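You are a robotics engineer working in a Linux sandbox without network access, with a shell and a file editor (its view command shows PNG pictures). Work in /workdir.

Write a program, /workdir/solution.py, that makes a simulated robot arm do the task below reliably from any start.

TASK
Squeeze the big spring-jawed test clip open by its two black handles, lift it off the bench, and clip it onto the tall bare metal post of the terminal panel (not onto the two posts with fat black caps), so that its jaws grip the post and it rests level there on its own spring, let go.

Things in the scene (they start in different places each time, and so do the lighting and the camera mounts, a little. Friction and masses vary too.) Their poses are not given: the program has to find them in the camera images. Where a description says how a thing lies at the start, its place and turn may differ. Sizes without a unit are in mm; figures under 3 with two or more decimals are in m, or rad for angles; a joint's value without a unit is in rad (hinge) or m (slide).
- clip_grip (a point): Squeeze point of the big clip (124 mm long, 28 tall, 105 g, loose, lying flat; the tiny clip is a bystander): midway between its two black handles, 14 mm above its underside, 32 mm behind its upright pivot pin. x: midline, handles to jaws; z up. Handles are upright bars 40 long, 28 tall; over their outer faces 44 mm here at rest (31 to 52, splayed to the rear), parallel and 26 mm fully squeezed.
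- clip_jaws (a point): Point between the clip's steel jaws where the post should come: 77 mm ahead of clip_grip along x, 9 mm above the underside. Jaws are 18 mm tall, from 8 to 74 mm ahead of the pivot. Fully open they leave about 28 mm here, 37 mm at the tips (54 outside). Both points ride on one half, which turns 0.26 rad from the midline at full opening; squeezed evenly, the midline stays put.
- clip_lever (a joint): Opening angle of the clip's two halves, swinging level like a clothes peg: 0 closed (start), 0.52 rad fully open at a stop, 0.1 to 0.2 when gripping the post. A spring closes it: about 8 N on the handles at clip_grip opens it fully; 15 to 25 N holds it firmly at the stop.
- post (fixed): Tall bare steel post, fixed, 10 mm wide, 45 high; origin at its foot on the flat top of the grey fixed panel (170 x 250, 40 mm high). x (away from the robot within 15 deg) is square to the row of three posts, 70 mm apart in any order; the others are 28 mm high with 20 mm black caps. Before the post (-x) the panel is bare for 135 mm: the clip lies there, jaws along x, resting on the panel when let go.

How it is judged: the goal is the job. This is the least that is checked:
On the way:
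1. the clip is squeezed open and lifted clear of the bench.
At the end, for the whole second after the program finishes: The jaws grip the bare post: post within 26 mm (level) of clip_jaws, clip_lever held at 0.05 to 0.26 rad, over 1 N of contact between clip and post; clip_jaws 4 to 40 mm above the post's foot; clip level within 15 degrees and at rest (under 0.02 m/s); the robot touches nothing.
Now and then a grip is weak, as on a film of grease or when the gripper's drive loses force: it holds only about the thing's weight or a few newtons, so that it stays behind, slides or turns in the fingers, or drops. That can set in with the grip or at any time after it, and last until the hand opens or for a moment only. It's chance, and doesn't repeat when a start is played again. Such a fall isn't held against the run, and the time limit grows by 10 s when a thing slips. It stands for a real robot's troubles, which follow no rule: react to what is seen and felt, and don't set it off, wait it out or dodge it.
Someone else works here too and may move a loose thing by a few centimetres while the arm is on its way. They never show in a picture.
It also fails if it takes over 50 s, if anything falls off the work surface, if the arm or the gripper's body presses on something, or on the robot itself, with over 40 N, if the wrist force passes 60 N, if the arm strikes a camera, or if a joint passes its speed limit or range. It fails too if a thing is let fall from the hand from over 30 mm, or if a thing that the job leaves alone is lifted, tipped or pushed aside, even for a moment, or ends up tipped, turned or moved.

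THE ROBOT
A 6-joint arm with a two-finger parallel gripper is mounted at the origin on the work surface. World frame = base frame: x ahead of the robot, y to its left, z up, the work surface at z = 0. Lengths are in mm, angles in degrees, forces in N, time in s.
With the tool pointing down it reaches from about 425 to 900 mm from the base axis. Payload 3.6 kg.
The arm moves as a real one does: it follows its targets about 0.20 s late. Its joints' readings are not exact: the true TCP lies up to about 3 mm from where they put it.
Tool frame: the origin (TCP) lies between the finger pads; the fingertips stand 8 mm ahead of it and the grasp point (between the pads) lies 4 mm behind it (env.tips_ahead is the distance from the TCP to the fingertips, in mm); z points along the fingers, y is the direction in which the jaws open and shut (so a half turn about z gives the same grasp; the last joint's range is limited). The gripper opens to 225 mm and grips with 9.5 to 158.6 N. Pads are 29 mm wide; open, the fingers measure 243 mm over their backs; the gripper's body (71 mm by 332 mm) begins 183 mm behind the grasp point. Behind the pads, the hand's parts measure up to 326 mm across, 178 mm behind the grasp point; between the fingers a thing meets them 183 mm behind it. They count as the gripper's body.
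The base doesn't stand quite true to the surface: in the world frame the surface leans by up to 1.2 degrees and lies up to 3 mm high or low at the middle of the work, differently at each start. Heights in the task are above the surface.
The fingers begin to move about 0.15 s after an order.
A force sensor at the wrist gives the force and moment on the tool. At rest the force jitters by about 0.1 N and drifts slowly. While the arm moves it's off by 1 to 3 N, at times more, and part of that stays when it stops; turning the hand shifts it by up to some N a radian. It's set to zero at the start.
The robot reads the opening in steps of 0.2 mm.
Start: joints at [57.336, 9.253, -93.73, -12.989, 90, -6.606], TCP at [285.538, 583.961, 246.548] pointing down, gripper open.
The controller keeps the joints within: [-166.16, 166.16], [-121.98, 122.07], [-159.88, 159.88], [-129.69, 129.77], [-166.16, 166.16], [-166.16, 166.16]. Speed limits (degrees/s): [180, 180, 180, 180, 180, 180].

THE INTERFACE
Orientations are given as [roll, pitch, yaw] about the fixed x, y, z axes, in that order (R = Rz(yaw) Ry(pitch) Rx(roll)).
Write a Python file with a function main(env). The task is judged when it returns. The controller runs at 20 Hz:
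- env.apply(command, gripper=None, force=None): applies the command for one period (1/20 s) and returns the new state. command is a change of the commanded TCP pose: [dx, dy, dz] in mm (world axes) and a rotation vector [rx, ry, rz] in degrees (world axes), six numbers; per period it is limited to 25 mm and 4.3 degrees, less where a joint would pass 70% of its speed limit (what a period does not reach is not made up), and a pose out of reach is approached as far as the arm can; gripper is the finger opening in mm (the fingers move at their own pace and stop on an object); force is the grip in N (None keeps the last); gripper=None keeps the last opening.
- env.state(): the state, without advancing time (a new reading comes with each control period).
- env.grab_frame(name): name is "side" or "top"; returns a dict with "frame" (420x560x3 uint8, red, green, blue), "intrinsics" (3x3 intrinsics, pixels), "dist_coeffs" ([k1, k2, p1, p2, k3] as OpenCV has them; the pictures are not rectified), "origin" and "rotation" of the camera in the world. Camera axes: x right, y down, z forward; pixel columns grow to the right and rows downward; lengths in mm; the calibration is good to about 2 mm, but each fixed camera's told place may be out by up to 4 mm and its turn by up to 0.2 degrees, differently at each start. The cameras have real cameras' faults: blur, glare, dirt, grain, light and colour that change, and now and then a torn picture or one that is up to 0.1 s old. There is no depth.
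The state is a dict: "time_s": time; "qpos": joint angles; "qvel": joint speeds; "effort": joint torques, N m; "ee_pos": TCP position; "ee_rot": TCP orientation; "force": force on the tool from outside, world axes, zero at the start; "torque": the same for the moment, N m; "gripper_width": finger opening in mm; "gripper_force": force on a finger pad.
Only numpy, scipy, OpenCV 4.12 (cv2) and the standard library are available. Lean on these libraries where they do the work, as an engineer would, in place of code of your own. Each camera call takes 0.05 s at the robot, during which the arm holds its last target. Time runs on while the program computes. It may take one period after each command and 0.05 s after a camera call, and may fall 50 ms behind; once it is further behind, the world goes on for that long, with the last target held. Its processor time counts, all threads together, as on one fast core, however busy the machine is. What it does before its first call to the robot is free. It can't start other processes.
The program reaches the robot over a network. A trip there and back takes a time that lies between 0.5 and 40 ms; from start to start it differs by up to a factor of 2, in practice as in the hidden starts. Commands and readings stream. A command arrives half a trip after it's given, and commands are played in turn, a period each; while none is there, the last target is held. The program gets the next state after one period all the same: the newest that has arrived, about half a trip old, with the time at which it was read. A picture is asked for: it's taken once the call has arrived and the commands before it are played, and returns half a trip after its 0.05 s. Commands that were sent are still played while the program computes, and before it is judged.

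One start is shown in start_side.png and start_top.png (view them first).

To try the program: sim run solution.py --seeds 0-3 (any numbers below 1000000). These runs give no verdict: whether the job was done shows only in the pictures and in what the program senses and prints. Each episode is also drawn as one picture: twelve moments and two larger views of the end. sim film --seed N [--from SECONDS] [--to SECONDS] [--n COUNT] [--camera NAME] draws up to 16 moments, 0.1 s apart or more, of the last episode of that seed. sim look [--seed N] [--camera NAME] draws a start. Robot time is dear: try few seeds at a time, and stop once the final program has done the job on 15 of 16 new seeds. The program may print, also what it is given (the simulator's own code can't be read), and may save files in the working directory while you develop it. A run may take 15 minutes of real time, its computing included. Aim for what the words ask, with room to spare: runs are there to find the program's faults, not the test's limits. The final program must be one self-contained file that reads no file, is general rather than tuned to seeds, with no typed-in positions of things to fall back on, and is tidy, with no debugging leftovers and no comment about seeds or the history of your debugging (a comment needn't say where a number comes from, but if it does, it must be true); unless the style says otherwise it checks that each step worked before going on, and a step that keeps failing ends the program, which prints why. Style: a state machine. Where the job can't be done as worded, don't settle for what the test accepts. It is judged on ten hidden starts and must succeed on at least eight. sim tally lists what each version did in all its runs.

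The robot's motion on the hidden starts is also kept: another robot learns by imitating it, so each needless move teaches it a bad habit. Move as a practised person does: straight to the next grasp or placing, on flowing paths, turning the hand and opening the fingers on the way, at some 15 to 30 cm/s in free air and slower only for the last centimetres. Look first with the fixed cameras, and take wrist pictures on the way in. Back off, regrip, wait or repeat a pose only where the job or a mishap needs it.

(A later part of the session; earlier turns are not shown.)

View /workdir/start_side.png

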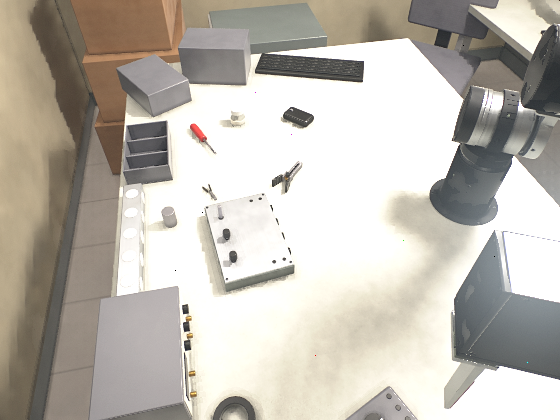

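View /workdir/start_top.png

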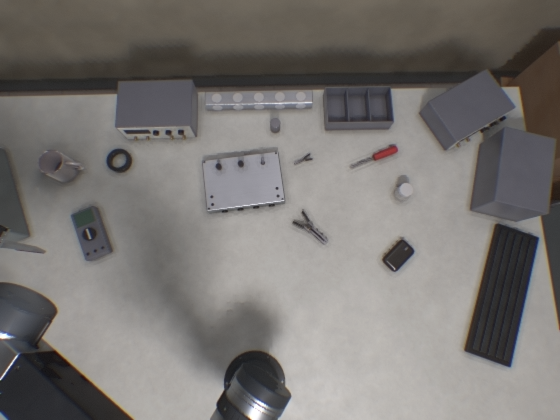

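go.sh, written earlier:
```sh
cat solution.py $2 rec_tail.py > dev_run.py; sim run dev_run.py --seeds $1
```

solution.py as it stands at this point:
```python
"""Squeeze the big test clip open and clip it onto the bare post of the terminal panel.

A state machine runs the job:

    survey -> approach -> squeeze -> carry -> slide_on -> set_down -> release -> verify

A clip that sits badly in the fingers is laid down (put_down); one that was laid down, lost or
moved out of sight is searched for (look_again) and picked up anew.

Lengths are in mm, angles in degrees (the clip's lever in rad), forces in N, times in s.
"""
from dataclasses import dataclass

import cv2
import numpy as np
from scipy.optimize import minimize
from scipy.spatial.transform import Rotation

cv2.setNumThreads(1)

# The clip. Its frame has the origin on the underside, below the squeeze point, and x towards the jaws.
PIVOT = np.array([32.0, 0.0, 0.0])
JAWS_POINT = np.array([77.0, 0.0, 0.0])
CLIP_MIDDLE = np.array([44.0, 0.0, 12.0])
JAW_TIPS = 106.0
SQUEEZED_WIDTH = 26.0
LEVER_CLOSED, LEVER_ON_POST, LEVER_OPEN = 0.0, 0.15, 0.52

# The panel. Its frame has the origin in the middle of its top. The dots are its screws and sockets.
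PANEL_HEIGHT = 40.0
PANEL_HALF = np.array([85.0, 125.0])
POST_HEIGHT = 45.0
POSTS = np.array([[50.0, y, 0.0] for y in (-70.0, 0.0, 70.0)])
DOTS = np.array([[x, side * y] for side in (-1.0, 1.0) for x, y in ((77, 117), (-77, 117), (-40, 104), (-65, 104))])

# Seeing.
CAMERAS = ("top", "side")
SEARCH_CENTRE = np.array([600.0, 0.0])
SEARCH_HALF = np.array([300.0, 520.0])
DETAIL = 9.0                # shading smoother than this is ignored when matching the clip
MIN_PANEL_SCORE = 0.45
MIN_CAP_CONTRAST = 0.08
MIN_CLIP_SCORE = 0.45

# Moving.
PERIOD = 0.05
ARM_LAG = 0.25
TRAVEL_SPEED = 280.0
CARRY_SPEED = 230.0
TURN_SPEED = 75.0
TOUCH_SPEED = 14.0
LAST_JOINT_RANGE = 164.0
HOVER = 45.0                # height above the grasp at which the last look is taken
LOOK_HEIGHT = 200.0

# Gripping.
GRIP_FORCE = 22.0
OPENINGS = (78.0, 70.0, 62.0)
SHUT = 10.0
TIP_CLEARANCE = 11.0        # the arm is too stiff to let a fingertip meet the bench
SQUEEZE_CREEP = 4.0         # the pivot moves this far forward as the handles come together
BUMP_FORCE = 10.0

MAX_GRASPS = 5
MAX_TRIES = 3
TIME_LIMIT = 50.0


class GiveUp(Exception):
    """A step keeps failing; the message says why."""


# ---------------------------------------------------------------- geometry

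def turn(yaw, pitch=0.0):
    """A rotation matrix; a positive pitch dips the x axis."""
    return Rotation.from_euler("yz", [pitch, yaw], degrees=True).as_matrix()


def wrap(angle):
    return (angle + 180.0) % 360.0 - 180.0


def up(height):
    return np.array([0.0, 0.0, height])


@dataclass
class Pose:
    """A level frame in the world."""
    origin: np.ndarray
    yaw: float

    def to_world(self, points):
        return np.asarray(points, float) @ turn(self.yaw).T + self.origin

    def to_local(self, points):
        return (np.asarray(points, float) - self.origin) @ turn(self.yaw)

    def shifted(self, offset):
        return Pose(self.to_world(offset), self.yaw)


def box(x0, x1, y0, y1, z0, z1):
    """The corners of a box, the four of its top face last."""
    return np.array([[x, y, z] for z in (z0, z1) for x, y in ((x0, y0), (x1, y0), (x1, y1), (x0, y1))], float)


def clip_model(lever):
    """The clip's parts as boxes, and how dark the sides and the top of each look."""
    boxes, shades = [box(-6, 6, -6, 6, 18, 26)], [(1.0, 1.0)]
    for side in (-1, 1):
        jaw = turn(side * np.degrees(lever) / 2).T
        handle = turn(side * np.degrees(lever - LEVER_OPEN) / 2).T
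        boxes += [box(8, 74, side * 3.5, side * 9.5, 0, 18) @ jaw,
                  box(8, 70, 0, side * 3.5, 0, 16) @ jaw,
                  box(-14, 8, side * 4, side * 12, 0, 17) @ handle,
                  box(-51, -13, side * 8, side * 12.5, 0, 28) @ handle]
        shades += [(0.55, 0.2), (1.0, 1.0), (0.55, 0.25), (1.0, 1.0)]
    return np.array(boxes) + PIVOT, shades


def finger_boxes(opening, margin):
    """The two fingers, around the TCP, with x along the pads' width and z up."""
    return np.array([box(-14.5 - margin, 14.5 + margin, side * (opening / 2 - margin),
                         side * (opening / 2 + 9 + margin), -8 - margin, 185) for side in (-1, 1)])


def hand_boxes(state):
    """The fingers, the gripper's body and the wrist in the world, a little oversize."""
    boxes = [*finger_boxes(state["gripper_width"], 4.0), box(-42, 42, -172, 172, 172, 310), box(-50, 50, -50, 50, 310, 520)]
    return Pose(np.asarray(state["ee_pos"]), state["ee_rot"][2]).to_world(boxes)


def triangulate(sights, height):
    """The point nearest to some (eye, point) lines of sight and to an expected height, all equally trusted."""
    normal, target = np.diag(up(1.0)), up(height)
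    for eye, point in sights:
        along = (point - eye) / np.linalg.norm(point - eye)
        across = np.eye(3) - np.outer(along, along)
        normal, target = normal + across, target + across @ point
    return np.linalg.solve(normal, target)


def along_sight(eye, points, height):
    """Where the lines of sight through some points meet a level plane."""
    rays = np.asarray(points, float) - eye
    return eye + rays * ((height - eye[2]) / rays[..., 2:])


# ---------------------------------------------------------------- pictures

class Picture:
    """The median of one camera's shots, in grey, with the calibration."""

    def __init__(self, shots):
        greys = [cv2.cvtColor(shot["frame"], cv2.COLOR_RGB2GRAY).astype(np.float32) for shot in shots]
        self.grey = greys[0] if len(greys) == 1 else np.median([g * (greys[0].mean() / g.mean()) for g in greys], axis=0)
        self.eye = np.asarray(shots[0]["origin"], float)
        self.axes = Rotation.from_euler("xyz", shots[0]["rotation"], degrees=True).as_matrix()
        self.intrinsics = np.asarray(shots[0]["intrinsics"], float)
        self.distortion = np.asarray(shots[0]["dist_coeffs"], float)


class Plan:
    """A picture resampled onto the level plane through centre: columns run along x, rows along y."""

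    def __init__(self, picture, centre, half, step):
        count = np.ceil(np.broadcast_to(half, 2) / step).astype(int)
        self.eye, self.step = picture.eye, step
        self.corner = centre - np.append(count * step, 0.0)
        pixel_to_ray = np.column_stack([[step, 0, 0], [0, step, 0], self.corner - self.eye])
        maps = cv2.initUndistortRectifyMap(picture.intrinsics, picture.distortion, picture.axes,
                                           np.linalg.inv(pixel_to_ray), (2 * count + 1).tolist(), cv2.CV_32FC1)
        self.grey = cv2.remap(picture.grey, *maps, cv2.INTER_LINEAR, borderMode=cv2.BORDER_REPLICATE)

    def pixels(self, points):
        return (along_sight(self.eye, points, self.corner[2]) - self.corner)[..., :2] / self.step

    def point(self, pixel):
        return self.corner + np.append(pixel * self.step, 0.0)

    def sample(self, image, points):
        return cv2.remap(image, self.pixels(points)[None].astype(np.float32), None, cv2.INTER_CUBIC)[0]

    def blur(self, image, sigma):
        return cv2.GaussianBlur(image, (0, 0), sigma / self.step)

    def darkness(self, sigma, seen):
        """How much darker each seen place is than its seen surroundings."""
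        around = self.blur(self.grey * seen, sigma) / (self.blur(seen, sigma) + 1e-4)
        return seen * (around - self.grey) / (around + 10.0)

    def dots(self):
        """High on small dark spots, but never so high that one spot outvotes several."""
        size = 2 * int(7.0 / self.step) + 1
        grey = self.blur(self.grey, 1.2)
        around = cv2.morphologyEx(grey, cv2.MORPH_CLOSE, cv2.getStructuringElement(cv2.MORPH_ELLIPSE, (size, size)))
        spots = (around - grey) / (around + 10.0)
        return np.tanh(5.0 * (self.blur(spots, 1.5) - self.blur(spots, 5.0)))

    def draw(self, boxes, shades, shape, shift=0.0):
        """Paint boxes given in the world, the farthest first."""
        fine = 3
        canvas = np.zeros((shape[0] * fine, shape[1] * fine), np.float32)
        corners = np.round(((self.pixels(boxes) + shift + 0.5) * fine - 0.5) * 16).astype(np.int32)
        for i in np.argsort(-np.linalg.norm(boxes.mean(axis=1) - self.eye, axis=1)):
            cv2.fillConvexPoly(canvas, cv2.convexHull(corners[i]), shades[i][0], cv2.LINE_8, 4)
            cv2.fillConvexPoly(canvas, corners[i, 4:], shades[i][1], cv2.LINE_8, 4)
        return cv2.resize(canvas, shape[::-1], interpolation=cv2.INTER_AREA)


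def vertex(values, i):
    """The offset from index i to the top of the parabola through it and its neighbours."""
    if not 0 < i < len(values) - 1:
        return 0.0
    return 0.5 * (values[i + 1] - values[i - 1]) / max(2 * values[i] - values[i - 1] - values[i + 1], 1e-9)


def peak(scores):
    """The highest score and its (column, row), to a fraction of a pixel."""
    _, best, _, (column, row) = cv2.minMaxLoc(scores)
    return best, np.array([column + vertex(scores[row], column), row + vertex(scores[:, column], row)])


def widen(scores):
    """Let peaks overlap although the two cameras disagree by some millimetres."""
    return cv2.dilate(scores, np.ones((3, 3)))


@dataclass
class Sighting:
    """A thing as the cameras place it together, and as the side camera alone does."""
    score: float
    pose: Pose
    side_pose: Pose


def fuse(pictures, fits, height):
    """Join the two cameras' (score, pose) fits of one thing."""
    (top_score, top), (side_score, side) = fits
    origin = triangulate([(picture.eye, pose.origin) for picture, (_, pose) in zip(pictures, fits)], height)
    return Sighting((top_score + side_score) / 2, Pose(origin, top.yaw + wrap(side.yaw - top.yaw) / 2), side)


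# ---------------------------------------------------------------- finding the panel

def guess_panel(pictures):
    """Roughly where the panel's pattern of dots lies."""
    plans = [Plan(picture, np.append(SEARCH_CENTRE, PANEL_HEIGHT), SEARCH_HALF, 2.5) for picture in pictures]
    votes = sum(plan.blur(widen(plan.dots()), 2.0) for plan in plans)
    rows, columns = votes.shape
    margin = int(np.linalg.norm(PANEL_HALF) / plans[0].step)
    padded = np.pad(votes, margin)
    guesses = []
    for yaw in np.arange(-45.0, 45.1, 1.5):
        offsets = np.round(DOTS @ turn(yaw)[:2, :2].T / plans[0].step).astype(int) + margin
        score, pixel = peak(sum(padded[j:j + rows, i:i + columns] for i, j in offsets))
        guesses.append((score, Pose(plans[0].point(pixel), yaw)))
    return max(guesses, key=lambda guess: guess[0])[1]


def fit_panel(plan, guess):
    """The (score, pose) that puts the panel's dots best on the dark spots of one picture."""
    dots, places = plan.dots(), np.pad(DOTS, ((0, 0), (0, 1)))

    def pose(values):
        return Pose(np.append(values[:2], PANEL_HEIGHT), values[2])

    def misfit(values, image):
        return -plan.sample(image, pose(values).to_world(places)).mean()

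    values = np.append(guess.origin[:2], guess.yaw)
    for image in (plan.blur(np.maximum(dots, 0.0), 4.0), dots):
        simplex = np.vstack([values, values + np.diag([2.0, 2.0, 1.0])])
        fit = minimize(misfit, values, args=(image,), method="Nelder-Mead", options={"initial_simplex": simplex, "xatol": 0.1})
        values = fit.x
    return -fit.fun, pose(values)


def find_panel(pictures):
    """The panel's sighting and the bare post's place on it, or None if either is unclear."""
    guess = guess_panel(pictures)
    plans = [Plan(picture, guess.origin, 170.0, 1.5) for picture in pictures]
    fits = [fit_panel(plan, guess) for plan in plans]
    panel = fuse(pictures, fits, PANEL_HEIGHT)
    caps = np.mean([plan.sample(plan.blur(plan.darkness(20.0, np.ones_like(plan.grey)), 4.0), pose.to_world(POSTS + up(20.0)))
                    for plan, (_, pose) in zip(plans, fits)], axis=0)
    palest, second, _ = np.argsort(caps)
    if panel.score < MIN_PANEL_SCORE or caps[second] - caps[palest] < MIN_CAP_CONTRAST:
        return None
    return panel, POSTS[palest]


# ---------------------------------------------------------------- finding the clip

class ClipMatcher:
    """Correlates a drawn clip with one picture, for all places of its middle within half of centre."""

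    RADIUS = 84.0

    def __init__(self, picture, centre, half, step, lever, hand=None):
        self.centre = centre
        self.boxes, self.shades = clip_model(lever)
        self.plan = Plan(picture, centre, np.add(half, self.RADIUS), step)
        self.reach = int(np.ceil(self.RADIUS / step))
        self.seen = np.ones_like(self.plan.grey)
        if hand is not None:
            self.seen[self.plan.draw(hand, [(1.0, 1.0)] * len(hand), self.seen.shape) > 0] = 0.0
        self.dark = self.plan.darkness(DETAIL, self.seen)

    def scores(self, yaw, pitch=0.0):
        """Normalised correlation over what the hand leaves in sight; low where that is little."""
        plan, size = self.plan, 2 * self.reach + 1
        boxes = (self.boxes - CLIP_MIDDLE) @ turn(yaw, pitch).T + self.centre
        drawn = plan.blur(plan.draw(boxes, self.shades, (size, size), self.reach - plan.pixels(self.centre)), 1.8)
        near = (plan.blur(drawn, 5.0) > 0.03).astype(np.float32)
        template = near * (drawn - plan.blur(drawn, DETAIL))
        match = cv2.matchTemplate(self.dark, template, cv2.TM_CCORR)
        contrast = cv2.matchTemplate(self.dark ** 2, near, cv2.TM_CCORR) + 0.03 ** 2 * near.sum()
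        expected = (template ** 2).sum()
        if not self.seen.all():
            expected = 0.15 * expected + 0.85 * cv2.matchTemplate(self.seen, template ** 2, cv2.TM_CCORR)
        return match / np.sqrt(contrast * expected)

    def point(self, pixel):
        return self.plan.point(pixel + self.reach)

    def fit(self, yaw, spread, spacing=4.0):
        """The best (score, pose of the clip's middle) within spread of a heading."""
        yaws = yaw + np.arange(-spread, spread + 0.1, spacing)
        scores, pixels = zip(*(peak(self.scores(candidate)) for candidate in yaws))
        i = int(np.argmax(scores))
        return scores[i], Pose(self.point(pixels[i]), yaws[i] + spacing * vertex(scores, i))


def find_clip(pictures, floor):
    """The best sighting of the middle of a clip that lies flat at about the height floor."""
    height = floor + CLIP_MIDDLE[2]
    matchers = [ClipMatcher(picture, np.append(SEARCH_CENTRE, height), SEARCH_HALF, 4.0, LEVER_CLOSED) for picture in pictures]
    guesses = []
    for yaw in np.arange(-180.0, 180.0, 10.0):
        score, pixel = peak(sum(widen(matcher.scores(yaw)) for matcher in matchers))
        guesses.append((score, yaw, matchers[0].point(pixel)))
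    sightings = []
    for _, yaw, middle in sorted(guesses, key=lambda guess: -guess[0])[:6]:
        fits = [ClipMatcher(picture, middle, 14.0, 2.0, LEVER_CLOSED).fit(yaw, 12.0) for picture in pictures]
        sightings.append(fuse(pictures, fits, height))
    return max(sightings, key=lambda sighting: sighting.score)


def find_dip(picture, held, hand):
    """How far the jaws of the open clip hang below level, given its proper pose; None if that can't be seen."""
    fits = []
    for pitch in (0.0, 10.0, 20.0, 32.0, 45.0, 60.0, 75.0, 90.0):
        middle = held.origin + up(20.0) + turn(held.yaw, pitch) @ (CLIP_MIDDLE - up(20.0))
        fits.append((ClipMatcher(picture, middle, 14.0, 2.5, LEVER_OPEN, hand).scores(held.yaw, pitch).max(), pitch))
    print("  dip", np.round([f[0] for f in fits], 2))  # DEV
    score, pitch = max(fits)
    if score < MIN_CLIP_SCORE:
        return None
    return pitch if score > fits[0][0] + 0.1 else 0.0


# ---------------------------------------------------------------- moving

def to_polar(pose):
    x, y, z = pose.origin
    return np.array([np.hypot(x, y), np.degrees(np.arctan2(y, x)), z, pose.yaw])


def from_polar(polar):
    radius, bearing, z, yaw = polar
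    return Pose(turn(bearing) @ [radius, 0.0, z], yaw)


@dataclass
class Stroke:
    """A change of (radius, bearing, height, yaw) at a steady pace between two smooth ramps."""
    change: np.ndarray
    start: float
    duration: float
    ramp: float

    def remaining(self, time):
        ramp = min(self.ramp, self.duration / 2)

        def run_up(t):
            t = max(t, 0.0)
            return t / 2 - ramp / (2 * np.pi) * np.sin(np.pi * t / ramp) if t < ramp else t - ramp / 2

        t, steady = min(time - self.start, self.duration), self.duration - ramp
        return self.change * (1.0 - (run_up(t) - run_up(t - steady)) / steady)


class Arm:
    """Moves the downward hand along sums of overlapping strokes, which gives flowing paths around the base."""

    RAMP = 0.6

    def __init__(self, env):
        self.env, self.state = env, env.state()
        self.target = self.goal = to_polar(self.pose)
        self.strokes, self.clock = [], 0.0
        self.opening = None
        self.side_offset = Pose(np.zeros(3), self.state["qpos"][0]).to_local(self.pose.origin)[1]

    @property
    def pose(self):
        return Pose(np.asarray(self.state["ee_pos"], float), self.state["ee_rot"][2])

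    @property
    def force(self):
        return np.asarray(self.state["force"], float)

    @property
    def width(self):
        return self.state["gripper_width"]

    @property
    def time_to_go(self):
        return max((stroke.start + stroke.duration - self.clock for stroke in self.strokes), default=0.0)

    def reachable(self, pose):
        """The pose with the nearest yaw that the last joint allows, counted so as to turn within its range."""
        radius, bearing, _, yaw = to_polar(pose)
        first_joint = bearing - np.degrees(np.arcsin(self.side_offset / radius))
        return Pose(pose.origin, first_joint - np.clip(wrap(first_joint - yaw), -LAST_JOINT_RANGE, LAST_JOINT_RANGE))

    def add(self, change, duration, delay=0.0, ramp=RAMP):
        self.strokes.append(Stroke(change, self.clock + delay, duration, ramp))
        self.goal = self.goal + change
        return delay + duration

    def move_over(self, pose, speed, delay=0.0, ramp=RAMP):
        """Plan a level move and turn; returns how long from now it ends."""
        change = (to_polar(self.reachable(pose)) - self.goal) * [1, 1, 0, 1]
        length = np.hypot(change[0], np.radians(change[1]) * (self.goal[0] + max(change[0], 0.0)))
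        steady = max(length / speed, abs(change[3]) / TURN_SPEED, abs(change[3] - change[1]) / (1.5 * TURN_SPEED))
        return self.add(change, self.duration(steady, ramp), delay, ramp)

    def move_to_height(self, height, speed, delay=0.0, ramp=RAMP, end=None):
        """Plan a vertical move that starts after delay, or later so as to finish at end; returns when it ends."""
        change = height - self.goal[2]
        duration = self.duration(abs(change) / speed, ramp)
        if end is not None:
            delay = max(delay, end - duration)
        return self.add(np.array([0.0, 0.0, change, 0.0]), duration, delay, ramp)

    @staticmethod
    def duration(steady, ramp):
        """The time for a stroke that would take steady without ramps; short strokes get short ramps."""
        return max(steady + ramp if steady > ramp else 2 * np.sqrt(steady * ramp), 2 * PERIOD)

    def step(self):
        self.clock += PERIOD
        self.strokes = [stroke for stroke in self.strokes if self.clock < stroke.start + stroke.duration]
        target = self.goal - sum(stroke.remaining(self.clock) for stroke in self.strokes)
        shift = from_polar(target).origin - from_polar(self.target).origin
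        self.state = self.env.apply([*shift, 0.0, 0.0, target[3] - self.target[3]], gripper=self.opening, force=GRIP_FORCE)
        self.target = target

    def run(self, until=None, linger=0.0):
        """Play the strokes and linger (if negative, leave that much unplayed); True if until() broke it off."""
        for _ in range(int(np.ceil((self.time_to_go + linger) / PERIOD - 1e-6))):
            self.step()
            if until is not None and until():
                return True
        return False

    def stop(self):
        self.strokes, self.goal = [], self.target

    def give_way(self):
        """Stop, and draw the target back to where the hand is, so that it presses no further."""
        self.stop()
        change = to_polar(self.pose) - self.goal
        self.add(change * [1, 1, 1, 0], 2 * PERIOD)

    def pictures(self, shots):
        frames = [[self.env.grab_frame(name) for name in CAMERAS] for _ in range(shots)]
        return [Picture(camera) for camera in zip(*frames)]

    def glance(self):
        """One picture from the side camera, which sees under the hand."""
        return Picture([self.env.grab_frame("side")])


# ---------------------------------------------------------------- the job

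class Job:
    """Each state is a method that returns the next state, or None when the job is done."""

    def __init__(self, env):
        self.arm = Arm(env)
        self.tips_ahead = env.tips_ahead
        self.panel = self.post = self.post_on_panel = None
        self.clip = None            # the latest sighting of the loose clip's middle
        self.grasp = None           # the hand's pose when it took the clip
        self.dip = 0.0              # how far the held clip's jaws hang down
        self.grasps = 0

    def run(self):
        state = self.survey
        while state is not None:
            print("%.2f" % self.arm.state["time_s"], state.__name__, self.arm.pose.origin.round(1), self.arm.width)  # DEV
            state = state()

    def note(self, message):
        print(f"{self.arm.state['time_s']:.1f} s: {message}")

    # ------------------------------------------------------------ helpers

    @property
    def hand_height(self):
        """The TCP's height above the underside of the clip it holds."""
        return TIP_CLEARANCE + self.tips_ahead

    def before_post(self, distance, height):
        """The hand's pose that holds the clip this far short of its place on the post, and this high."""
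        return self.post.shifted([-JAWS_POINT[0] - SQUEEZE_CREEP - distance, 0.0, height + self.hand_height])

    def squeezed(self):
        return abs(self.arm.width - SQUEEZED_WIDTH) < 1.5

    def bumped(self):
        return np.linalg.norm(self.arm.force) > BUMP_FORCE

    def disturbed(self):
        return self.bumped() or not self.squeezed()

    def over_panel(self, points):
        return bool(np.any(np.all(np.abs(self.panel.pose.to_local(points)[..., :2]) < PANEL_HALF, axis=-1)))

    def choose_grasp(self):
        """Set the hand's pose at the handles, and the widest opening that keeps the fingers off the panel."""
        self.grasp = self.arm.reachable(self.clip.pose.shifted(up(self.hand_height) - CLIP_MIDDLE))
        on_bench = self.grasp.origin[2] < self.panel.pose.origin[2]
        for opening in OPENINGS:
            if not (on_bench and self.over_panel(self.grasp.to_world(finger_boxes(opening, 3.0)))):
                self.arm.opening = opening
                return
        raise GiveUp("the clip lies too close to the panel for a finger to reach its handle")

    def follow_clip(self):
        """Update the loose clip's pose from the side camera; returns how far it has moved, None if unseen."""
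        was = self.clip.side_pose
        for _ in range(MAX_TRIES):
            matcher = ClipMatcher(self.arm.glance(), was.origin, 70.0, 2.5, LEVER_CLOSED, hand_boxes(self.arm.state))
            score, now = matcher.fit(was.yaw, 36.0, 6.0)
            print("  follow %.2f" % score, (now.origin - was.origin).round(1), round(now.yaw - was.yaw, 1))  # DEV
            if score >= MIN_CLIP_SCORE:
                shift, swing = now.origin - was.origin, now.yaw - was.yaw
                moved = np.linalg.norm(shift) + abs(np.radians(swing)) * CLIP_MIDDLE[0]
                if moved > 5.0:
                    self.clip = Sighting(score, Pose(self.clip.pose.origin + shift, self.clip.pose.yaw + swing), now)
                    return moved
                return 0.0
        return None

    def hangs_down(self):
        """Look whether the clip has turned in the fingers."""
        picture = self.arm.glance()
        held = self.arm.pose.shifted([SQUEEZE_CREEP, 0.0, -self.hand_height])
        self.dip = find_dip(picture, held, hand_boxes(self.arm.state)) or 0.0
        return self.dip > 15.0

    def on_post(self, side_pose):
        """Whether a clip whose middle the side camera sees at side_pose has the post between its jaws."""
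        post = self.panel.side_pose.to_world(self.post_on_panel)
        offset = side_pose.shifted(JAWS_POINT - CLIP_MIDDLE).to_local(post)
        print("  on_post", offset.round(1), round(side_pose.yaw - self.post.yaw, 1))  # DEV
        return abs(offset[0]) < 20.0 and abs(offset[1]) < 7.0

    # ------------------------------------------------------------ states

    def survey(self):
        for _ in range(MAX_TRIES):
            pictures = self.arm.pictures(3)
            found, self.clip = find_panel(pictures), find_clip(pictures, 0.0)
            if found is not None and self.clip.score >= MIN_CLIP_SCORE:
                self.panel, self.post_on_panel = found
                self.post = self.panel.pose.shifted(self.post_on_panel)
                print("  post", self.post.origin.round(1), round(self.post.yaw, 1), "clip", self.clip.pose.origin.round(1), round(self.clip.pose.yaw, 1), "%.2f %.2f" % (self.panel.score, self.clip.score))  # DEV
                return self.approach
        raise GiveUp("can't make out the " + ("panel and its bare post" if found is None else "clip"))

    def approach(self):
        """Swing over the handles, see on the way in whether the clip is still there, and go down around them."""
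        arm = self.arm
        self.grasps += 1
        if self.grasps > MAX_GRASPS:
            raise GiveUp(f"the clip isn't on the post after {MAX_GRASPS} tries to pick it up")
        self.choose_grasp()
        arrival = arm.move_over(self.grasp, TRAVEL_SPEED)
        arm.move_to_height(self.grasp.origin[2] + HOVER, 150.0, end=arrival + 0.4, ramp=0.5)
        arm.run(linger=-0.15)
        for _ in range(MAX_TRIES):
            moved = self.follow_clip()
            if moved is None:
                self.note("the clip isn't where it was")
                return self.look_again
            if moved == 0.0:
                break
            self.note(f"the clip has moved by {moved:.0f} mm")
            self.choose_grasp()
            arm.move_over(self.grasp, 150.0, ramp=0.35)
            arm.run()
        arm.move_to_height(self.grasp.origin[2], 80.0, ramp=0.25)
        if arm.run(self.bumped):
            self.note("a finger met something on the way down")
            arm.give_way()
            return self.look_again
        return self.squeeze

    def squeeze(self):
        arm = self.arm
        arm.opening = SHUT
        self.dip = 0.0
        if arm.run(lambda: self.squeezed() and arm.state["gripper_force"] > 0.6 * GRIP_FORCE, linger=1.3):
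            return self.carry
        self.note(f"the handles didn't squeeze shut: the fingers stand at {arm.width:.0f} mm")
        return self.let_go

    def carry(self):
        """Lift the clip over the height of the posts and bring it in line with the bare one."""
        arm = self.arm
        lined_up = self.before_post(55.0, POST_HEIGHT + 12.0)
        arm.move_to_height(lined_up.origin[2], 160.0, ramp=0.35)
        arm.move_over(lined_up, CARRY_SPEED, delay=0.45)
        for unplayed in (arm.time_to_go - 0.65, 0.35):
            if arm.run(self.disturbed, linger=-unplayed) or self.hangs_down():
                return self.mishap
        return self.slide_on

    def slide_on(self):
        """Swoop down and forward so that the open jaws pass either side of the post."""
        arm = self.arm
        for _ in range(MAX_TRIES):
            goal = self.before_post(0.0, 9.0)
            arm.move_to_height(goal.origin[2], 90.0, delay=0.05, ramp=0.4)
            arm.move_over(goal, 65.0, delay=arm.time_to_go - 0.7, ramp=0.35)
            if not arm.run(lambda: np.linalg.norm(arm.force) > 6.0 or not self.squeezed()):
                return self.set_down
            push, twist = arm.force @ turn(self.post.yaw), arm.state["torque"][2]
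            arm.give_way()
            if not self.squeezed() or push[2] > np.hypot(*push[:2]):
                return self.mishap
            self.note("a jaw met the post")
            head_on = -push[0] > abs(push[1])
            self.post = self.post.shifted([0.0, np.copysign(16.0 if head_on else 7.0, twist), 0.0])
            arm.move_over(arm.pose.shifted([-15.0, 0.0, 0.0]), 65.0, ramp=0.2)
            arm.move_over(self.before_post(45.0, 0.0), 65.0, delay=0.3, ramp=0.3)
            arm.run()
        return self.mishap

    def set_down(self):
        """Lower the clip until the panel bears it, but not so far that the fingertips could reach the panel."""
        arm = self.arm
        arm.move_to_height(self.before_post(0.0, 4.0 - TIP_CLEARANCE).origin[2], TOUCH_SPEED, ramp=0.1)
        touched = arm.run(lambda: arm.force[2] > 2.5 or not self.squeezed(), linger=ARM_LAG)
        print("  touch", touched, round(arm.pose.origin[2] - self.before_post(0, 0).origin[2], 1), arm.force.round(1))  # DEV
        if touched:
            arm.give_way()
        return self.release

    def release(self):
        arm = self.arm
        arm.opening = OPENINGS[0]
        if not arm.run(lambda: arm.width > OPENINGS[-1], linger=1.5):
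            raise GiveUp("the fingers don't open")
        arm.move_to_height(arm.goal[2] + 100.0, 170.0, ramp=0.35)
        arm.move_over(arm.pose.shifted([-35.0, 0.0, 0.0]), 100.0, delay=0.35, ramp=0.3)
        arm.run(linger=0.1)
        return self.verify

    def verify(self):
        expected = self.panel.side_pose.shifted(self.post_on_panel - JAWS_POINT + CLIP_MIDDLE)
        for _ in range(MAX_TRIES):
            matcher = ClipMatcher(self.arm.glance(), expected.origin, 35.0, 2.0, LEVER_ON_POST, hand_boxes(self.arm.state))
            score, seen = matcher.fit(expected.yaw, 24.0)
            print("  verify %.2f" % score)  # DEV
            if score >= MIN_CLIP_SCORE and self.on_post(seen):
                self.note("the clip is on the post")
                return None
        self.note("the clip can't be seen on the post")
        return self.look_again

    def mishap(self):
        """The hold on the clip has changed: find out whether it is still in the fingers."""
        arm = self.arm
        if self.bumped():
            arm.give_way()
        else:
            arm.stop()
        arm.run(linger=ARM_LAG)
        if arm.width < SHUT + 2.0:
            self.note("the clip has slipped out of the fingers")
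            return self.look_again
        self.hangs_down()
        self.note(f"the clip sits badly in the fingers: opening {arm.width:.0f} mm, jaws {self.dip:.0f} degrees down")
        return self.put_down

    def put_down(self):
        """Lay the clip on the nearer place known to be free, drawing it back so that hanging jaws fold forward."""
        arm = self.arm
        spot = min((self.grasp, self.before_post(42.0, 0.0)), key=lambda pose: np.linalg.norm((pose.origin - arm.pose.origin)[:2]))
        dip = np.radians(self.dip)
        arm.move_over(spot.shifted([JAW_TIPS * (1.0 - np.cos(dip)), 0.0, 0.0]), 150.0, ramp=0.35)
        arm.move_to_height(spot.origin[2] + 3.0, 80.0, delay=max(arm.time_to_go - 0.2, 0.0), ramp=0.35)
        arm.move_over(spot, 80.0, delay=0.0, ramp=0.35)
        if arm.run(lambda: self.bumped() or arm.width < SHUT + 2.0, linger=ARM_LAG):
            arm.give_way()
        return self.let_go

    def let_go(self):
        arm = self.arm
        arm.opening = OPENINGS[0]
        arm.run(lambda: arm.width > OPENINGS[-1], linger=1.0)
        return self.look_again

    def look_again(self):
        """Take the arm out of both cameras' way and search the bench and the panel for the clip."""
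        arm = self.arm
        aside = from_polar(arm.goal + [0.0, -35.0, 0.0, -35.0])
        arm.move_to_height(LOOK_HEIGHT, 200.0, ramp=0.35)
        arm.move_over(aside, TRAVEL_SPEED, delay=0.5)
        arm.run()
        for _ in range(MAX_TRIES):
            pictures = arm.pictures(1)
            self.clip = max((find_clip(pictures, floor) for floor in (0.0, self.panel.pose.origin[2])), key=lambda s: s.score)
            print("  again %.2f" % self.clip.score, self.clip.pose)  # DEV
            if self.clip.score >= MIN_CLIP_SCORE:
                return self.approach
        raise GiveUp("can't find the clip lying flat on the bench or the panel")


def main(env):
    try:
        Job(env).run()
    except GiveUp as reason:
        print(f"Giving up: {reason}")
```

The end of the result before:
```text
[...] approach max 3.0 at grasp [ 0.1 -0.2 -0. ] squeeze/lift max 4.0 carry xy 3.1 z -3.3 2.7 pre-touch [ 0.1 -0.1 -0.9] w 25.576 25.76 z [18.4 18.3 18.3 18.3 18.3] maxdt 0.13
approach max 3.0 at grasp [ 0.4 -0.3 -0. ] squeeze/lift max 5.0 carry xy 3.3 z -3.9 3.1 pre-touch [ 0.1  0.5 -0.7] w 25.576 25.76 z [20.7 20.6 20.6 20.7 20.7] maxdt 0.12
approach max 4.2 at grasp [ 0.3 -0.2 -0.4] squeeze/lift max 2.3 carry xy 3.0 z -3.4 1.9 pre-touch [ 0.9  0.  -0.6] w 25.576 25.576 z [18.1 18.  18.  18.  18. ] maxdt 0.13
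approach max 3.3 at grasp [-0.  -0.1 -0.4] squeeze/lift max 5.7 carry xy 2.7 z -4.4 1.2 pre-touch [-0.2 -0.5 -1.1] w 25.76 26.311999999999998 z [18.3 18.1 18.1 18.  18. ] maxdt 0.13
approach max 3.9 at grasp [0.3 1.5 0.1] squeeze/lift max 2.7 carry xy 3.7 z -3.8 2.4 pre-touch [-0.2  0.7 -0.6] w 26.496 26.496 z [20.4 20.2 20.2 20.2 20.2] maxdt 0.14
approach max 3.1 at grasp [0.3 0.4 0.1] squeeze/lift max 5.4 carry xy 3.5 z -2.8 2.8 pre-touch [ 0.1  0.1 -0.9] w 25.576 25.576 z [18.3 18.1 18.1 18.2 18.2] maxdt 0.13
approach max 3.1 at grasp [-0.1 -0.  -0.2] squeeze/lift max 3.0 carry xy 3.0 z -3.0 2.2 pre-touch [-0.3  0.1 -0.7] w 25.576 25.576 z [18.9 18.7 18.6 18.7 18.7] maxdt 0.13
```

```bash
cd /workdir; python3 - <<'E'
s=open('solution.py').read()
def rep(a,b,new):
    global s
    i=s.index(a);j=s.index(b,i);s=s[:i]+new+s[j:]
def sub(a,b):
    global s
    assert s.count(a)==1,(a,s.count(a));s=s.replace(a,b)
rep("def triangulate(","def along_sight","")
rep("@dataclass\nclass Sighting","# ---------------------------------------------------------------- finding the panel",'''@dataclass
class Place:
    """Where a thing is, and by how much the side camera alone misplaces it."""
    pose: Pose
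    side_error: np.ndarray

    @property
    def side_pose(self):
        return Pose(self.pose.origin + self.side_error, self.pose.yaw)


class Sighting:
    """One thing's (score, pose) fits in the pictures of both cameras."""

    def __init__(self, pictures, fits):
        scores, self.poses = zip(*fits)
        self.score = np.mean(scores)
        self.eyes = [picture.eye for picture in pictures]

    def points(self, height):
        return [along_sight(eye, pose.origin, height) for eye, pose in zip(self.eyes, self.poses)]

    def height(self):
        """The height at which the two lines of sight come closest."""
        gap = np.subtract(*self.points(0.0))
        closing = gap - np.subtract(*self.points(1.0))
        return gap @ closing / (closing @ closing)

    def place(self, height):
        top, side = self.points(height)
        yaw = self.poses[0].yaw + wrap(self.poses[1].yaw - self.poses[0].yaw) / 2
        return Place(Pose((top + side) / 2, yaw), (side - top) / 2)


''')
sub("panel = fuse(pictures, fits, PANEL_HEIGHT)","panel = Sighting(pictures, fits)")
sub("sightings.append(fuse(pictures, fits, height))","sightings.append(Sighting(pictures, fits))")
sub("MIN_CLIP_SCORE = 0.45\n","MIN_SEARCH_SCORE = 0.5      # for a clip that may be anywhere\nMIN_MATCH_SCORE = 0.45      # for a clip seen about where it is expected\n")
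sub("TIME_LIMIT = 50.0\n","")
sub("JAW_TIPS = 106.0\n","JAW_TIPS = np.array([106.0, 0.0, 0.0])\n")
sub("SQUEEZE_CREEP = 4.0         # the pivot moves this far forward as the handles come together\nBUMP_FORCE = 10.0\n",
"SQUEEZE_CREEP = 4.0         # the pivot moves this far forward as the handles come together\nTOUCH_FORCE = 2.0\nSNAG_FORCE = 6.0\nBUMP_FORCE = 10.0\n")
sub("TOUCH_SPEED = 14.0","TOUCH_SPEED = 12.0")
sub('''    if score < MIN_CLIP_SCORE:
        return None
    return pitch if score > fits[0][0] + 0.1 else 0.0''','''    return pitch if score > max(MIN_MATCH_SCORE, fits[0][0] + 0.1) else 0.0''')
sub('''How far the jaws of the open clip hang below level, given its proper pose; None if that can't be seen.''','''How far the jaws of the open clip clearly hang below level, given the pose it should have.''')
sub('''    @staticmethod
    def duration''','''    def trace(self, poses, leg_time, delay):
        """Plan one flowing move past a row of poses."""
        for i, pose in enumerate(poses):
            self.add(to_polar(self.reachable(pose)) - self.goal, 2 * leg_time, delay + i * leg_time, leg_time)

    @staticmethod
    def duration''')
sub('''        return Picture([self.env.grab_frame("side")])''','''        picture = Picture([self.env.grab_frame("side")])
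        self.state = self.env.state()
        return picture''')
rep("class Job:","def main(env)",'''class Job:
    """Each state is a method that returns the next state, or None when the job is done."""

    def __init__(self, env):
        self.arm = Arm(env)
        self.clip_in_hand = np.array([SQUEEZE_CREEP, 0.0, -TIP_CLEARANCE - env.tips_ahead])
        self.panel = None           # Place of the panel
        self.bare_post = None       # the bare post's foot in the panel's frame
        self.aim = None             # Pose of that foot in the world, corrected by touch
        self.clip = None            # Place of the loose clip's middle
        self.bench_points = None    # points on the bench under the clip's first place and under the panel
        self.height_error = 0.0     # how much too high the two cameras see things
        self.grasp = None           # Pose of the hand at the handles
        self.dip = 0.0              # how far the held clip's jaws hang down
        self.grasps = 0

    def run(self):
        state = self.survey
        while state is not None:
            print("%.2f" % self.arm.state["time_s"], state.__name__, self.arm.pose.origin.round(1), round(self.arm.width, 1))  # DEV
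            state = state()

    def note(self, message):
        print(f"{self.arm.state['time_s']:.1f} s: {message}")

    # ------------------------------------------------------------ what is felt

    def squeezed(self):
        return abs(self.arm.width - SQUEEZED_WIDTH) < 1.5

    def empty(self):
        return self.arm.width < SHUT + 2.0

    def bumped(self):
        return np.linalg.norm(self.arm.force) > BUMP_FORCE

    def snagged(self):
        return max(np.hypot(*self.arm.force[:2]), self.arm.force[2]) > SNAG_FORCE

    # ------------------------------------------------------------ what is seen

    def locate(self, panel, clip):
        """Place the panel and the clip. The cameras tell the bench's slope well, but hardly its height."""
        under_panel, under_clip = panel.height() - PANEL_HEIGHT, clip.height() - CLIP_MIDDLE[2]
        mean = (under_panel + under_clip) / 2
        level, rise = 0.15 * mean, np.clip(0.8 * (under_panel - mean), -4.5, 4.5)
        self.height_error = mean - level
        self.panel = panel.place(level + rise + PANEL_HEIGHT)
        self.clip = clip.place(level - rise + CLIP_MIDDLE[2])
        self.bench_points = self.clip.pose.origin - up(CLIP_MIDDLE[2]), self.panel.pose.origin - up(PANEL_HEIGHT)

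    def relocate(self, clip):
        """Place a clip that has come to lie on the bench or on the panel."""
        self.clip = clip.place(clip.height() - self.height_error)
        handles = self.clip.pose.to_world(-CLIP_MIDDLE)
        first, second = self.bench_points
        share = np.clip((handles - first) @ (second - first) / np.sum((second - first) ** 2), 0.0, 1.0)
        on_panel = handles[2] > 0.7 * PANEL_HEIGHT or self.over_panel(handles)
        floor = self.panel.pose.origin[2] if on_panel else first[2] + share * (second - first)[2]
        self.clip.pose.origin[2] = floor + CLIP_MIDDLE[2]

    def follow_clip(self):
        """Update the loose clip's place from the side camera; returns how far it has moved, None if unseen."""
        was = self.clip.side_pose
        for _ in range(MAX_TRIES):
            matcher = ClipMatcher(self.arm.glance(), was.origin, 70.0, 2.5, LEVER_CLOSED, hand_boxes(self.arm.state))
            score, now = matcher.fit(was.yaw, 36.0, 6.0)
            print("  follow %.2f" % score, (now.origin - was.origin).round(1), round(now.yaw - was.yaw, 1))  # DEV
            if score >= MIN_MATCH_SCORE:
                moved = np.linalg.norm(now.origin - was.origin) + abs(np.radians(now.yaw - was.yaw)) * CLIP_MIDDLE[0]
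                if moved < 5.0:
                    return 0.0
                self.clip.pose = Pose(now.origin - self.clip.side_error, now.yaw)
                return moved
        return None

    def hangs_down(self):
        """Look whether the clip has turned in the fingers."""
        picture = self.arm.glance()
        self.dip = find_dip(picture, self.arm.pose.shifted(self.clip_in_hand), hand_boxes(self.arm.state))
        return self.dip > 15.0

    def on_post(self, middle):
        """Whether a clip whose middle the side camera sees at this pose has the post between its jaws."""
        offset = middle.shifted(JAWS_POINT - CLIP_MIDDLE).to_local(self.panel.side_pose.to_world(self.bare_post))
        print("  on_post", offset.round(1), round(middle.yaw - self.aim.yaw, 1))  # DEV
        return abs(offset[0]) < 20.0 and abs(offset[1]) < 7.0

    # ------------------------------------------------------------ where to go

    def over_panel(self, points):
        return bool(np.any(np.all(np.abs(self.panel.pose.to_local(points)[..., :2]) < PANEL_HALF, axis=-1)))

    def choose_grasp(self):
        """Set the hand's pose at the handles, and the widest opening that keeps the fingers off the panel."""
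        self.grasp = self.arm.reachable(self.clip.pose.shifted(-CLIP_MIDDLE - up(self.clip_in_hand[2])))
        on_bench = self.grasp.origin[2] < self.panel.pose.origin[2]
        for opening in OPENINGS:
            if not (on_bench and self.over_panel(self.grasp.to_world(finger_boxes(opening, 3.0)))):
                self.arm.opening = opening
                return
        raise GiveUp("the clip lies too close to the panel for a finger to get at its handle")

    def before_post(self, distance, height):
        """The hand's pose that holds the clip this far short of its place on the post, and this high."""
        return self.aim.shifted([-distance, 0.0, height] - JAWS_POINT - self.clip_in_hand)

    def open_fingers(self):
        self.arm.opening = OPENINGS[0]
        if not self.arm.run(lambda: self.arm.width > OPENINGS[-1], linger=2.0):
            raise GiveUp("the fingers don't open")

    # ------------------------------------------------------------ states

    def survey(self):
        for _ in range(MAX_TRIES):
            pictures = self.arm.pictures(3)
            found, clip = find_panel(pictures), find_clip(pictures, 0.0)
            if found is not None and clip.score >= MIN_SEARCH_SCORE:
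                panel, self.bare_post = found
                self.locate(panel, clip)
                self.aim = self.panel.pose.shifted(self.bare_post)
                print("  post", self.aim.origin.round(1), round(self.aim.yaw, 1), "clip", self.clip.pose.origin.round(1), round(self.clip.pose.yaw, 1), "%.2f %.2f" % (panel.score, clip.score))  # DEV
                return self.approach
        raise GiveUp("can't make out the " + ("panel and its bare post" if found is None else "clip"))

    def approach(self):
        """Swing over the handles, see on the way in whether the clip is still there, and go down around them."""
        arm = self.arm
        self.grasps += 1
        if self.grasps > MAX_GRASPS:
            raise GiveUp(f"the clip isn't on the post after {MAX_GRASPS} tries to pick it up")
        self.choose_grasp()
        arrival = arm.move_over(self.grasp, TRAVEL_SPEED)
        arm.move_to_height(self.grasp.origin[2] + HOVER, 150.0, end=arrival + 0.4, ramp=0.5)
        arm.run(linger=-0.15)
        for _ in range(MAX_TRIES):
            moved = self.follow_clip()
            if moved is None:
                self.note("the clip isn't where it was")
                return self.look_again
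            if moved == 0.0:
                break
            self.note(f"the clip has moved by {moved:.0f} mm")
            self.choose_grasp()
            arm.move_over(self.grasp, 150.0, ramp=0.35)
            arm.run()
        arm.move_to_height(self.grasp.origin[2], 80.0, ramp=0.25)
        if arm.run(self.bumped):
            self.note("a finger met something on the way down")
            arm.give_way()
            return self.look_again
        return self.squeeze

    def squeeze(self):
        arm = self.arm
        arm.opening = SHUT
        if arm.run(lambda: self.squeezed() and arm.state["gripper_force"] > 0.6 * GRIP_FORCE, linger=1.1):
            return self.carry
        self.note(f"the handles aren't firmly squeezed: the fingers stand at {arm.width:.0f} mm")
        self.open_fingers()
        return self.approach

    def carry(self):
        """Lift the clip above the posts and bring it in line with the bare one, looking at it after each."""
        arm = self.arm
        lined_up = self.before_post(55.0, POST_HEIGHT + 12.0)
        arm.move_to_height(lined_up.origin[2], 160.0, ramp=0.35)
        arm.move_over(lined_up, CARRY_SPEED, delay=0.45)
        for unplayed in (arm.time_to_go - 0.65, 0.3):
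            if arm.run(lambda: self.bumped() or not self.squeezed(), linger=-unplayed) or self.hangs_down():
                return self.mishap
        return self.slide_on

    def slide_on(self):
        """Swoop down and forward so that the open jaws pass either side of the post."""
        arm = self.arm
        clearance = 8.0
        for _ in range(MAX_TRIES):
            goal = self.before_post(0.0, clearance)
            lowered = arm.move_to_height(goal.origin[2], 90.0, ramp=0.4)
            arm.move_over(goal, 70.0, delay=max(lowered - 0.7, 0.0), ramp=0.35)
            if not arm.run(lambda: self.snagged() or not self.squeezed()):
                return self.set_down
            push, twist = arm.force @ turn(goal.yaw), arm.state["torque"][2]
            from_below = push[2] > np.hypot(*push[:2])
            arm.give_way()
            print("  snag", push.round(1), twist, arm.pose.origin.round(1), goal.origin.round(1))  # DEV
            if not self.squeezed() or (from_below and arm.pose.origin[2] > goal.origin[2] + 8.0):
                break
            if from_below:
                self.note("the clip brushes the panel")
                clearance += 6.0
                continue
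            self.note("a jaw met the post")
            head_on = -push[0] > abs(push[1])
            self.aim = self.aim.shifted([0.0, np.copysign(16.0 if head_on else 7.0, twist), 0.0])
            arm.move_over(arm.pose.shifted([-15.0, 0.0, 0.0]), 70.0, ramp=0.2)
            arm.move_over(self.before_post(45.0, clearance), 70.0, delay=0.3, ramp=0.3)
            arm.run()
        return self.mishap

    def set_down(self):
        """Lower the clip until the panel bears it, but not so far that the fingertips could reach the panel."""
        arm = self.arm
        arm.move_to_height(self.before_post(0.0, 4.0 - TIP_CLEARANCE).origin[2], TOUCH_SPEED, ramp=0.1)
        touched = arm.run(lambda: arm.force[2] > TOUCH_FORCE or not self.squeezed(), linger=ARM_LAG)  # DEV
        print("  touch", touched, round(arm.pose.origin[2] - self.before_post(0, 0).origin[2], 1), arm.force.round(1))  # DEV
        if touched:
            arm.give_way()
        return self.release

    def release(self):
        """Let the spring close the jaws, and draw the hand up and back, out of the side camera's way."""
        arm = self.arm
        self.open_fingers()
        arm.move_to_height(arm.goal[2] + 100.0, 170.0, ramp=0.35)
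        arm.move_over(arm.pose.shifted([-35.0, 0.0, 0.0]), 100.0, delay=0.35, ramp=0.3)
        arm.run(linger=0.1)
        return self.verify

    def verify(self):
        expected = self.panel.side_pose.shifted(self.bare_post - JAWS_POINT + CLIP_MIDDLE)
        for _ in range(MAX_TRIES):
            matcher = ClipMatcher(self.arm.glance(), expected.origin, 35.0, 2.0, LEVER_ON_POST, hand_boxes(self.arm.state))
            score, middle = matcher.fit(expected.yaw, 24.0)
            print("  verify %.2f" % score)  # DEV
            if score >= MIN_MATCH_SCORE and self.on_post(middle):
                self.note("the clip is on the post")
                return None
        self.note("the clip can't be seen on the post")
        return self.look_again

    def mishap(self):
        """Something has gone wrong with the held clip: stop, and find out whether it is still in the fingers."""
        arm = self.arm
        if self.bumped():
            arm.give_way()
        else:
            arm.stop()
        arm.run(self.empty, linger=ARM_LAG + 0.1)
        if self.empty():
            self.note("the clip has slipped out of the fingers")
            return self.look_again
        self.hangs_down()
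        self.note(f"laying the clip down: fingers at {arm.width:.0f} mm, jaws {self.dip:.0f} degrees down")
        return self.put_down

    def put_down(self):
        """Lay the clip on the nearer of two free spots, in an arc about the jaws' tips in case they hang down."""
        arm = self.arm
        spot = min((self.grasp, self.before_post(50.0, 0.0)),
                   key=lambda pose: np.linalg.norm((pose.origin - arm.pose.origin)[:2]))
        tips = self.clip_in_hand + JAW_TIPS
        arc = [spot.shifted(tips - turn(0.0, pitch) @ tips + up(3.0)) for pitch in np.linspace(self.dip + 10.0, 0.0, 5)]
        raised = arm.move_to_height(max(arm.goal[2], arc[0].origin[2] + 10.0), 150.0, ramp=0.3)
        arrived = arm.move_over(arc[0], 150.0, delay=raised / 2, ramp=0.35)
        lowered = arm.move_to_height(arc[0].origin[2], 120.0, delay=max(arrived - 0.2, 0.0), ramp=0.3)
        arm.trace(arc[1:], 0.15 + self.dip / 300.0, delay=max(lowered - 0.15, 0.0))
        if arm.run(lambda: self.bumped() or self.empty(), linger=0.1):
            arm.give_way()
        self.open_fingers()
        if np.linalg.norm(arm.pose.origin - spot.origin) > 15.0:
            return self.look_again
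        self.clip.pose = spot.shifted(self.clip_in_hand + CLIP_MIDDLE)
        return self.approach

    def look_again(self):
        """Take the arm out of both cameras' way and search the bench and the panel for the clip."""
        arm = self.arm
        arm.opening = OPENINGS[0]
        arm.move_to_height(LOOK_HEIGHT, 200.0, ramp=0.35)
        arm.move_over(from_polar(arm.goal + [0.0, -35.0, 0.0, -35.0]), TRAVEL_SPEED, delay=0.5)
        arm.run()
        for _ in range(MAX_TRIES):
            pictures = arm.pictures(1)
            clip = max((find_clip(pictures, floor) for floor in (0.0, PANEL_HEIGHT)), key=lambda sighting: sighting.score)
            print("  again %.2f" % clip.score, clip.place(clip.height() - self.height_error).pose)  # DEV
            if clip.score >= MIN_SEARCH_SCORE:
                self.relocate(clip)
                return self.approach
        raise GiveUp("can't find the clip lying flat on the bench or the panel")


''')
open('solution.py','w').write(s)
E
cat > inj.py <<'E'

# test harness: disturbs the grip once, DELAY s after the first full squeeze, for N periods
_main0 = main
class _Inj:
    def __init__(s,env): s.e=env;s.tips_ahead=env.tips_ahead;s.k=None;s.state=env.state;s.grab_frame=env.grab_frame
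    def apply(s,c,gripper=None,force=None):
        if s.k is not None:
            s.k+=1
            if DELAY*20<=s.k<DELAY*20+N and gripper==SHUT: gripper=OPEN
        st=s.e.apply(c,gripper=gripper,force=force)
        if s.k is None and st['gripper_width']<27: s.k=0
        return st
def main(env): _main0(_Inj(env))
E
(echo; echo "DELAY,N,OPEN=1.1,6,60"; cat inj.py) > i1.py; sh go.sh 0-3 i1.py
```

```text
seed 0: ran (26.16 s, 0.69 s of it while the program computed)
  peaks (forces smoothed over 0.04 s; joint_speed as a share of its limit): {'wrist_N': 8.04, 'joint_speed': 0.52}
  printed:
    LOG logs/20872568570.pkl
    0.00 survey [285.4 583.7 246. ] 224.8
      post [703.4  10.8  42.6] -14.0 clip [ 454.4 -299.7   10.1] -22.0 0.77 0.78
    0.00 approach [285.4 583.7 246. ] 224.8
      follow 0.78 [ 0.2 -0.7  0. ] 0.2
    6.51 squeeze [ 413.6 -283.1   22.7] 78.0
    7.11 carry [ 413.8 -283.3   17.8] 25.8
      dip [0.57 0.46 0.32 0.11 0.18 0.11 0.1  0.16]
    8.48 mishap [ 459.9 -230.3  118.3] 32.4
      dip [0.05 0.06 0.06 0.06 0.04 0.04 0.06 0.04]
    8.9 s: laying the clip down: fingers at 39 mm, jaws 0 degrees down
    8.90 put_down [ 485.4 -196.7  119.2] 38.8
    9.75 look_again [ 485.9 -196.8  119.3] 62.7
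      again 0.61 Pose(origin=array([ 367.00625706, -135.38051386,   18.28914113]), yaw=np.float64(161.28657833345392))
    12.00 approach [ 293.  -434.4  200. ] 78.0
      follow 0.61 [-3.5 -7.4  0. ] -1.3
    15.4 s: the clip has moved by 9 mm
      follow 0.63 [-0.6 -0.2  0. ] -0.4
    16.60 squeeze [ 404.9 -157.3   23.8] 78.0
    17.20 carry [ 405.1 -157.6   18.9] 25.6
      dip [0.53 0.31 0.21 0.18 0.26 0.25 0.39 0.37]
      dip [0.14 0.09 0.25 0.2  0.17 0.13 0.25 0.25]
    20.54 slide_on [562.7  27.4 117.1] 25.6
    21.94 set_down [622.5  31.8  70.9] 25.6
      touch True -0.5 [-0.6 -0.8  3.2]
    22.99 release [625.7  30.6  61.1] 25.6
    24.64 verify [596.   37.3 163.5] 78.0
      verify 0.75
      on_post [-5.1  4.8  0. ] -3.9
    24.7 s: the clip is on the post
seed 1: ran (23.53 s, 0.69 s of it while the program computed)
  peaks (forces smoothed over 0.04 s; joint_speed as a share of its limit): {'wrist_N': 17.54, 'joint_speed': 0.33}
  printed:
    LOG logs/20872557202.pkl
    0.00 survey [285.4 583.7 246. ] 224.8
      post [537.9 185.3  40.5] 12.8 clip [ 432.5 -199.2   13.1] -95.7 0.79 0.80
    0.00 approach [285.4 583.7 246. ] 224.8
      follow 0.80 [0.3 0.2 0. ] 0.2
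    6.03 squeeze [ 436.9 -155.4   27.2] 78.0
    6.67 carry [ 437.2 -155.5   20.9] 26.3
      dip [0.5  0.43 0.4  0.5  0.35 0.22 0.24 0.25]
    8.07 mishap [446.8 -84.  112.2] 30.2
      dip [0.04 0.04 0.04 0.03 0.11 0.23 0.21 0.12]
    8.5 s: laying the clip down: fingers at 39 mm, jaws 0 degrees down
    8.52 put_down [451.8 -34.7 116.4] 38.8
    9.42 look_again [450.7 -33.3 116.5] 66.1
      again 0.78 Pose(origin=array([454.16411494,  -5.74093029,  11.67739969]), yaw=np.float64(-67.97502287557303))
    11.52 approach [ 357.  -277.2  199.6] 78.0
      follow 0.73 [0.5 0.9 0. ] -0.7
    15.16 squeeze [438.4  35.2  27.3] 78.0
    15.81 carry [438.2  35.2  20.6] 25.8
      dip [0.65 0.58 0.51 0.42 0.35 0.3  0.19 0.15]
      dip [0.65 0.62 0.23 0.22 0.2  0.21 0.25 0.26]
    17.85 slide_on [409.7 140.5 113.3] 25.6
    19.25 set_down [453.8 166.4  67.7] 25.6
      touch True 0.7 [-2.   0.   8.2]
    20.25 release [460.3 167.8  60.2] 25.6
    21.95 verify [427.6 161.6 160.2] 78.0
      verify 0.76
      on_post [-1.9 -1.2  0. ] -1.8
    22.0 s: the clip is on the post
seed 2: ran (15.96 s, 1.51 s of it while the program computed)
  peaks (forces smoothed over 0.04 s; joint_speed as a share of its limit): {'wrist_N': 5.06, 'joint_speed': 0.3}; upsets: ['clip was moved 19 mm at 4.7 s']
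  printed:
    LOG logs/20872620642.pkl
    0.00 survey [285.4 583.7 246. ] 224.8
      post [624.5  75.4  42.8] -11.9 clip [ 589.4 -276.4    8.3] -155.7 0.79 0.80
    0.00 approach [285.4 583.7 246. ] 224.8
      follow 0.83 [17.4 -8.4  0. ] 0.0
    5.4 s: the clip has moved by 19 mm
      follow 0.84 [-0.4 -0.2  0. ] -0.0
    6.79 squeeze [ 647.  -267.3   21.9] 78.0
    7.44 carry [ 647.3 -266.5   16.1] 25.6
      dip [0.64 0.45 0.44 0.2  0.23 0.23 0.14 0.11]
    8.82 mishap [ 640.8 -192.8  120.6] 30.2
      dip [0.06 0.06 0.09 0.08 0.1  0.07 0.07 0.1 ]
    9.3 s: laying the clip down: fingers at 38 mm, jaws 0 degrees down
    9.27 put_down [ 630.2 -146.3  120. ] 37.7
    10.17 look_again [ 629.5 -145.7  119.4] 67.2
      again 0.44 Pose(origin=array([516.11487967, 235.30559585, -10.01547391]), yaw=np.float64(60.41822940433609))
      again 0.44 Pose(origin=array([516.1325233 , 235.27043422, -10.07225433]), yaw=np.float64(60.3954747381123))
      again 0.44 Pose(origin=array([516.12554931, 235.17389662, -10.23278231]), yaw=np.float64(60.386766543545846))
    Giving up: can't find the clip lying flat on the bench or the panel
seed 3: ran (39.69 s, 1.12 s of it while the program computed)
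  peaks (forces smoothed over 0.04 s; joint_speed as a share of its limit): {'wrist_N': 14.0, 'joint_speed': 0.53}; upsets: ['clip was moved 25 mm at 4.5 s']
  printed:
    LOG logs/20872556118.pkl
    0.00 survey [285.4 583.7 246. ] 224.8
      post [660.7 214.5  40.8] 2.2 clip [ 592.7 -366.7   10.9] -84.7 0.72 0.76
    0.00 approach [285.4 583.7 246. ] 224.8
      follow 0.77 [-13.5  22.2   0. ] -0.7
    5.6 s: the clip has moved by 26 mm
      follow 0.80 [-0.1 -0.   0. ] 0.2
    7.00 squeeze [ 575.8 -300.4   24.1] 78.0
    7.65 carry [ 576.  -300.6   18.7] 25.8
      dip [0.58 0.54 0.34 0.46 0.27 0.29 0.19 0.2 ]
    8.97 mishap [ 597.9 -237.9  120.1] 31.3
      dip [0.06 0.08 0.07 0.19 0.09 0.03 0.05 0.06]
    9.4 s: laying the clip down: fingers at 38 mm, jaws 0 degrees down
    9.41 put_down [ 602.8 -191.   117.5] 37.7
    10.31 look_again [ 602.9 -191.   118. ] 68.3
      again 0.60 Pose(origin=array([554.80233636, -52.11324576,  14.31825415]), yaw=np.float64(116.06734609189247))
    12.81 approach [ 390.5 -496.5  199.9] 78.0
      follow 0.77 [ 0.2 -2.1  0. ] 0.5
    18.12 squeeze [574.1 -91.3  24.8] 78.0
    18.73 carry [574.4 -92.5  19.8] 26.9
    19.02 mishap [574.  -92.8  19.9] 26.9
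      dip [0.47 0.42 0.28 0.33 0.27 0.27 0.32 0.27]
    19.6 s: laying the clip down: fingers at 26 mm, jaws 0 degrees down
    19.56 put_down [574.4 -92.6  21.2] 25.9
    20.36 approach [574.7 -91.2  22.8] 63.7
      follow 0.63 [ 0.3 -7.4  0. ] 0.1
    21.1 s: the clip has moved by 8 mm
      follow 0.68 [0.6 0.2 0. ] 0.4
    22.32 squeeze [573.1 -95.2  25.2] 78.0
    22.93 carry [572.9 -95.4  19.6] 27.4
    23.23 mishap [572.5 -95.3  19.6] 27.6
      dip [0.4  0.34 0.21 0.23 0.25 0.29 0.34 0.29]
    23.7 s: laying the clip down: fingers at 26 mm, jaws 0 degrees down
    23.66 put_down [571.3 -95.7  37.7] 26.5
    24.96 look_again [572.6 -93.5  37.4] 64.4
      again 0.59 Pose(origin=array([550.02723287, -56.83785104,  15.78041381]), yaw=np.float64(119.7304245624846))
    27.36 approach [ 422.3 -399.9  200.7] 78.0
      follow 0.70 [-0.7 -3.6  0. ] 0.3
    31.03 squeeze [571.9 -94.7  24.8] 78.0
    31.63 carry [572.2 -94.8  19.6] 26.9
      dip [0.44 0.4  0.31 0.3  0.28 0.26 0.19 0.24]
      dip [0.4  0.49 0.27 0.22 0.22 0.19 0.16 0.3 ]
    34.14 slide_on [535.5 186.2 115.6] 26.9
    35.54 set_down [577.  212.1  69.3] 26.9
      touch True 1.5 [-0.7 -2.4  5.9]
    36.49 release [581.4 212.1  61.4] 26.1
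    38.14 verify [551.1 210.3 163.9] 78.0
      verify 0.70
      on_post [1. 4. 0.] -1.5
    38.2 s: the clip is on the post
seed 0 drawn, picture: /workdir/pics/film_36_0.png
seed 1 drawn, picture: /workdir/pics/film_36_1.png
seed 2 drawn, picture: /workdir/pics/film_36_2.png
seed 3 drawn, picture: /workdir/pics/film_36_3.png
4 run
```

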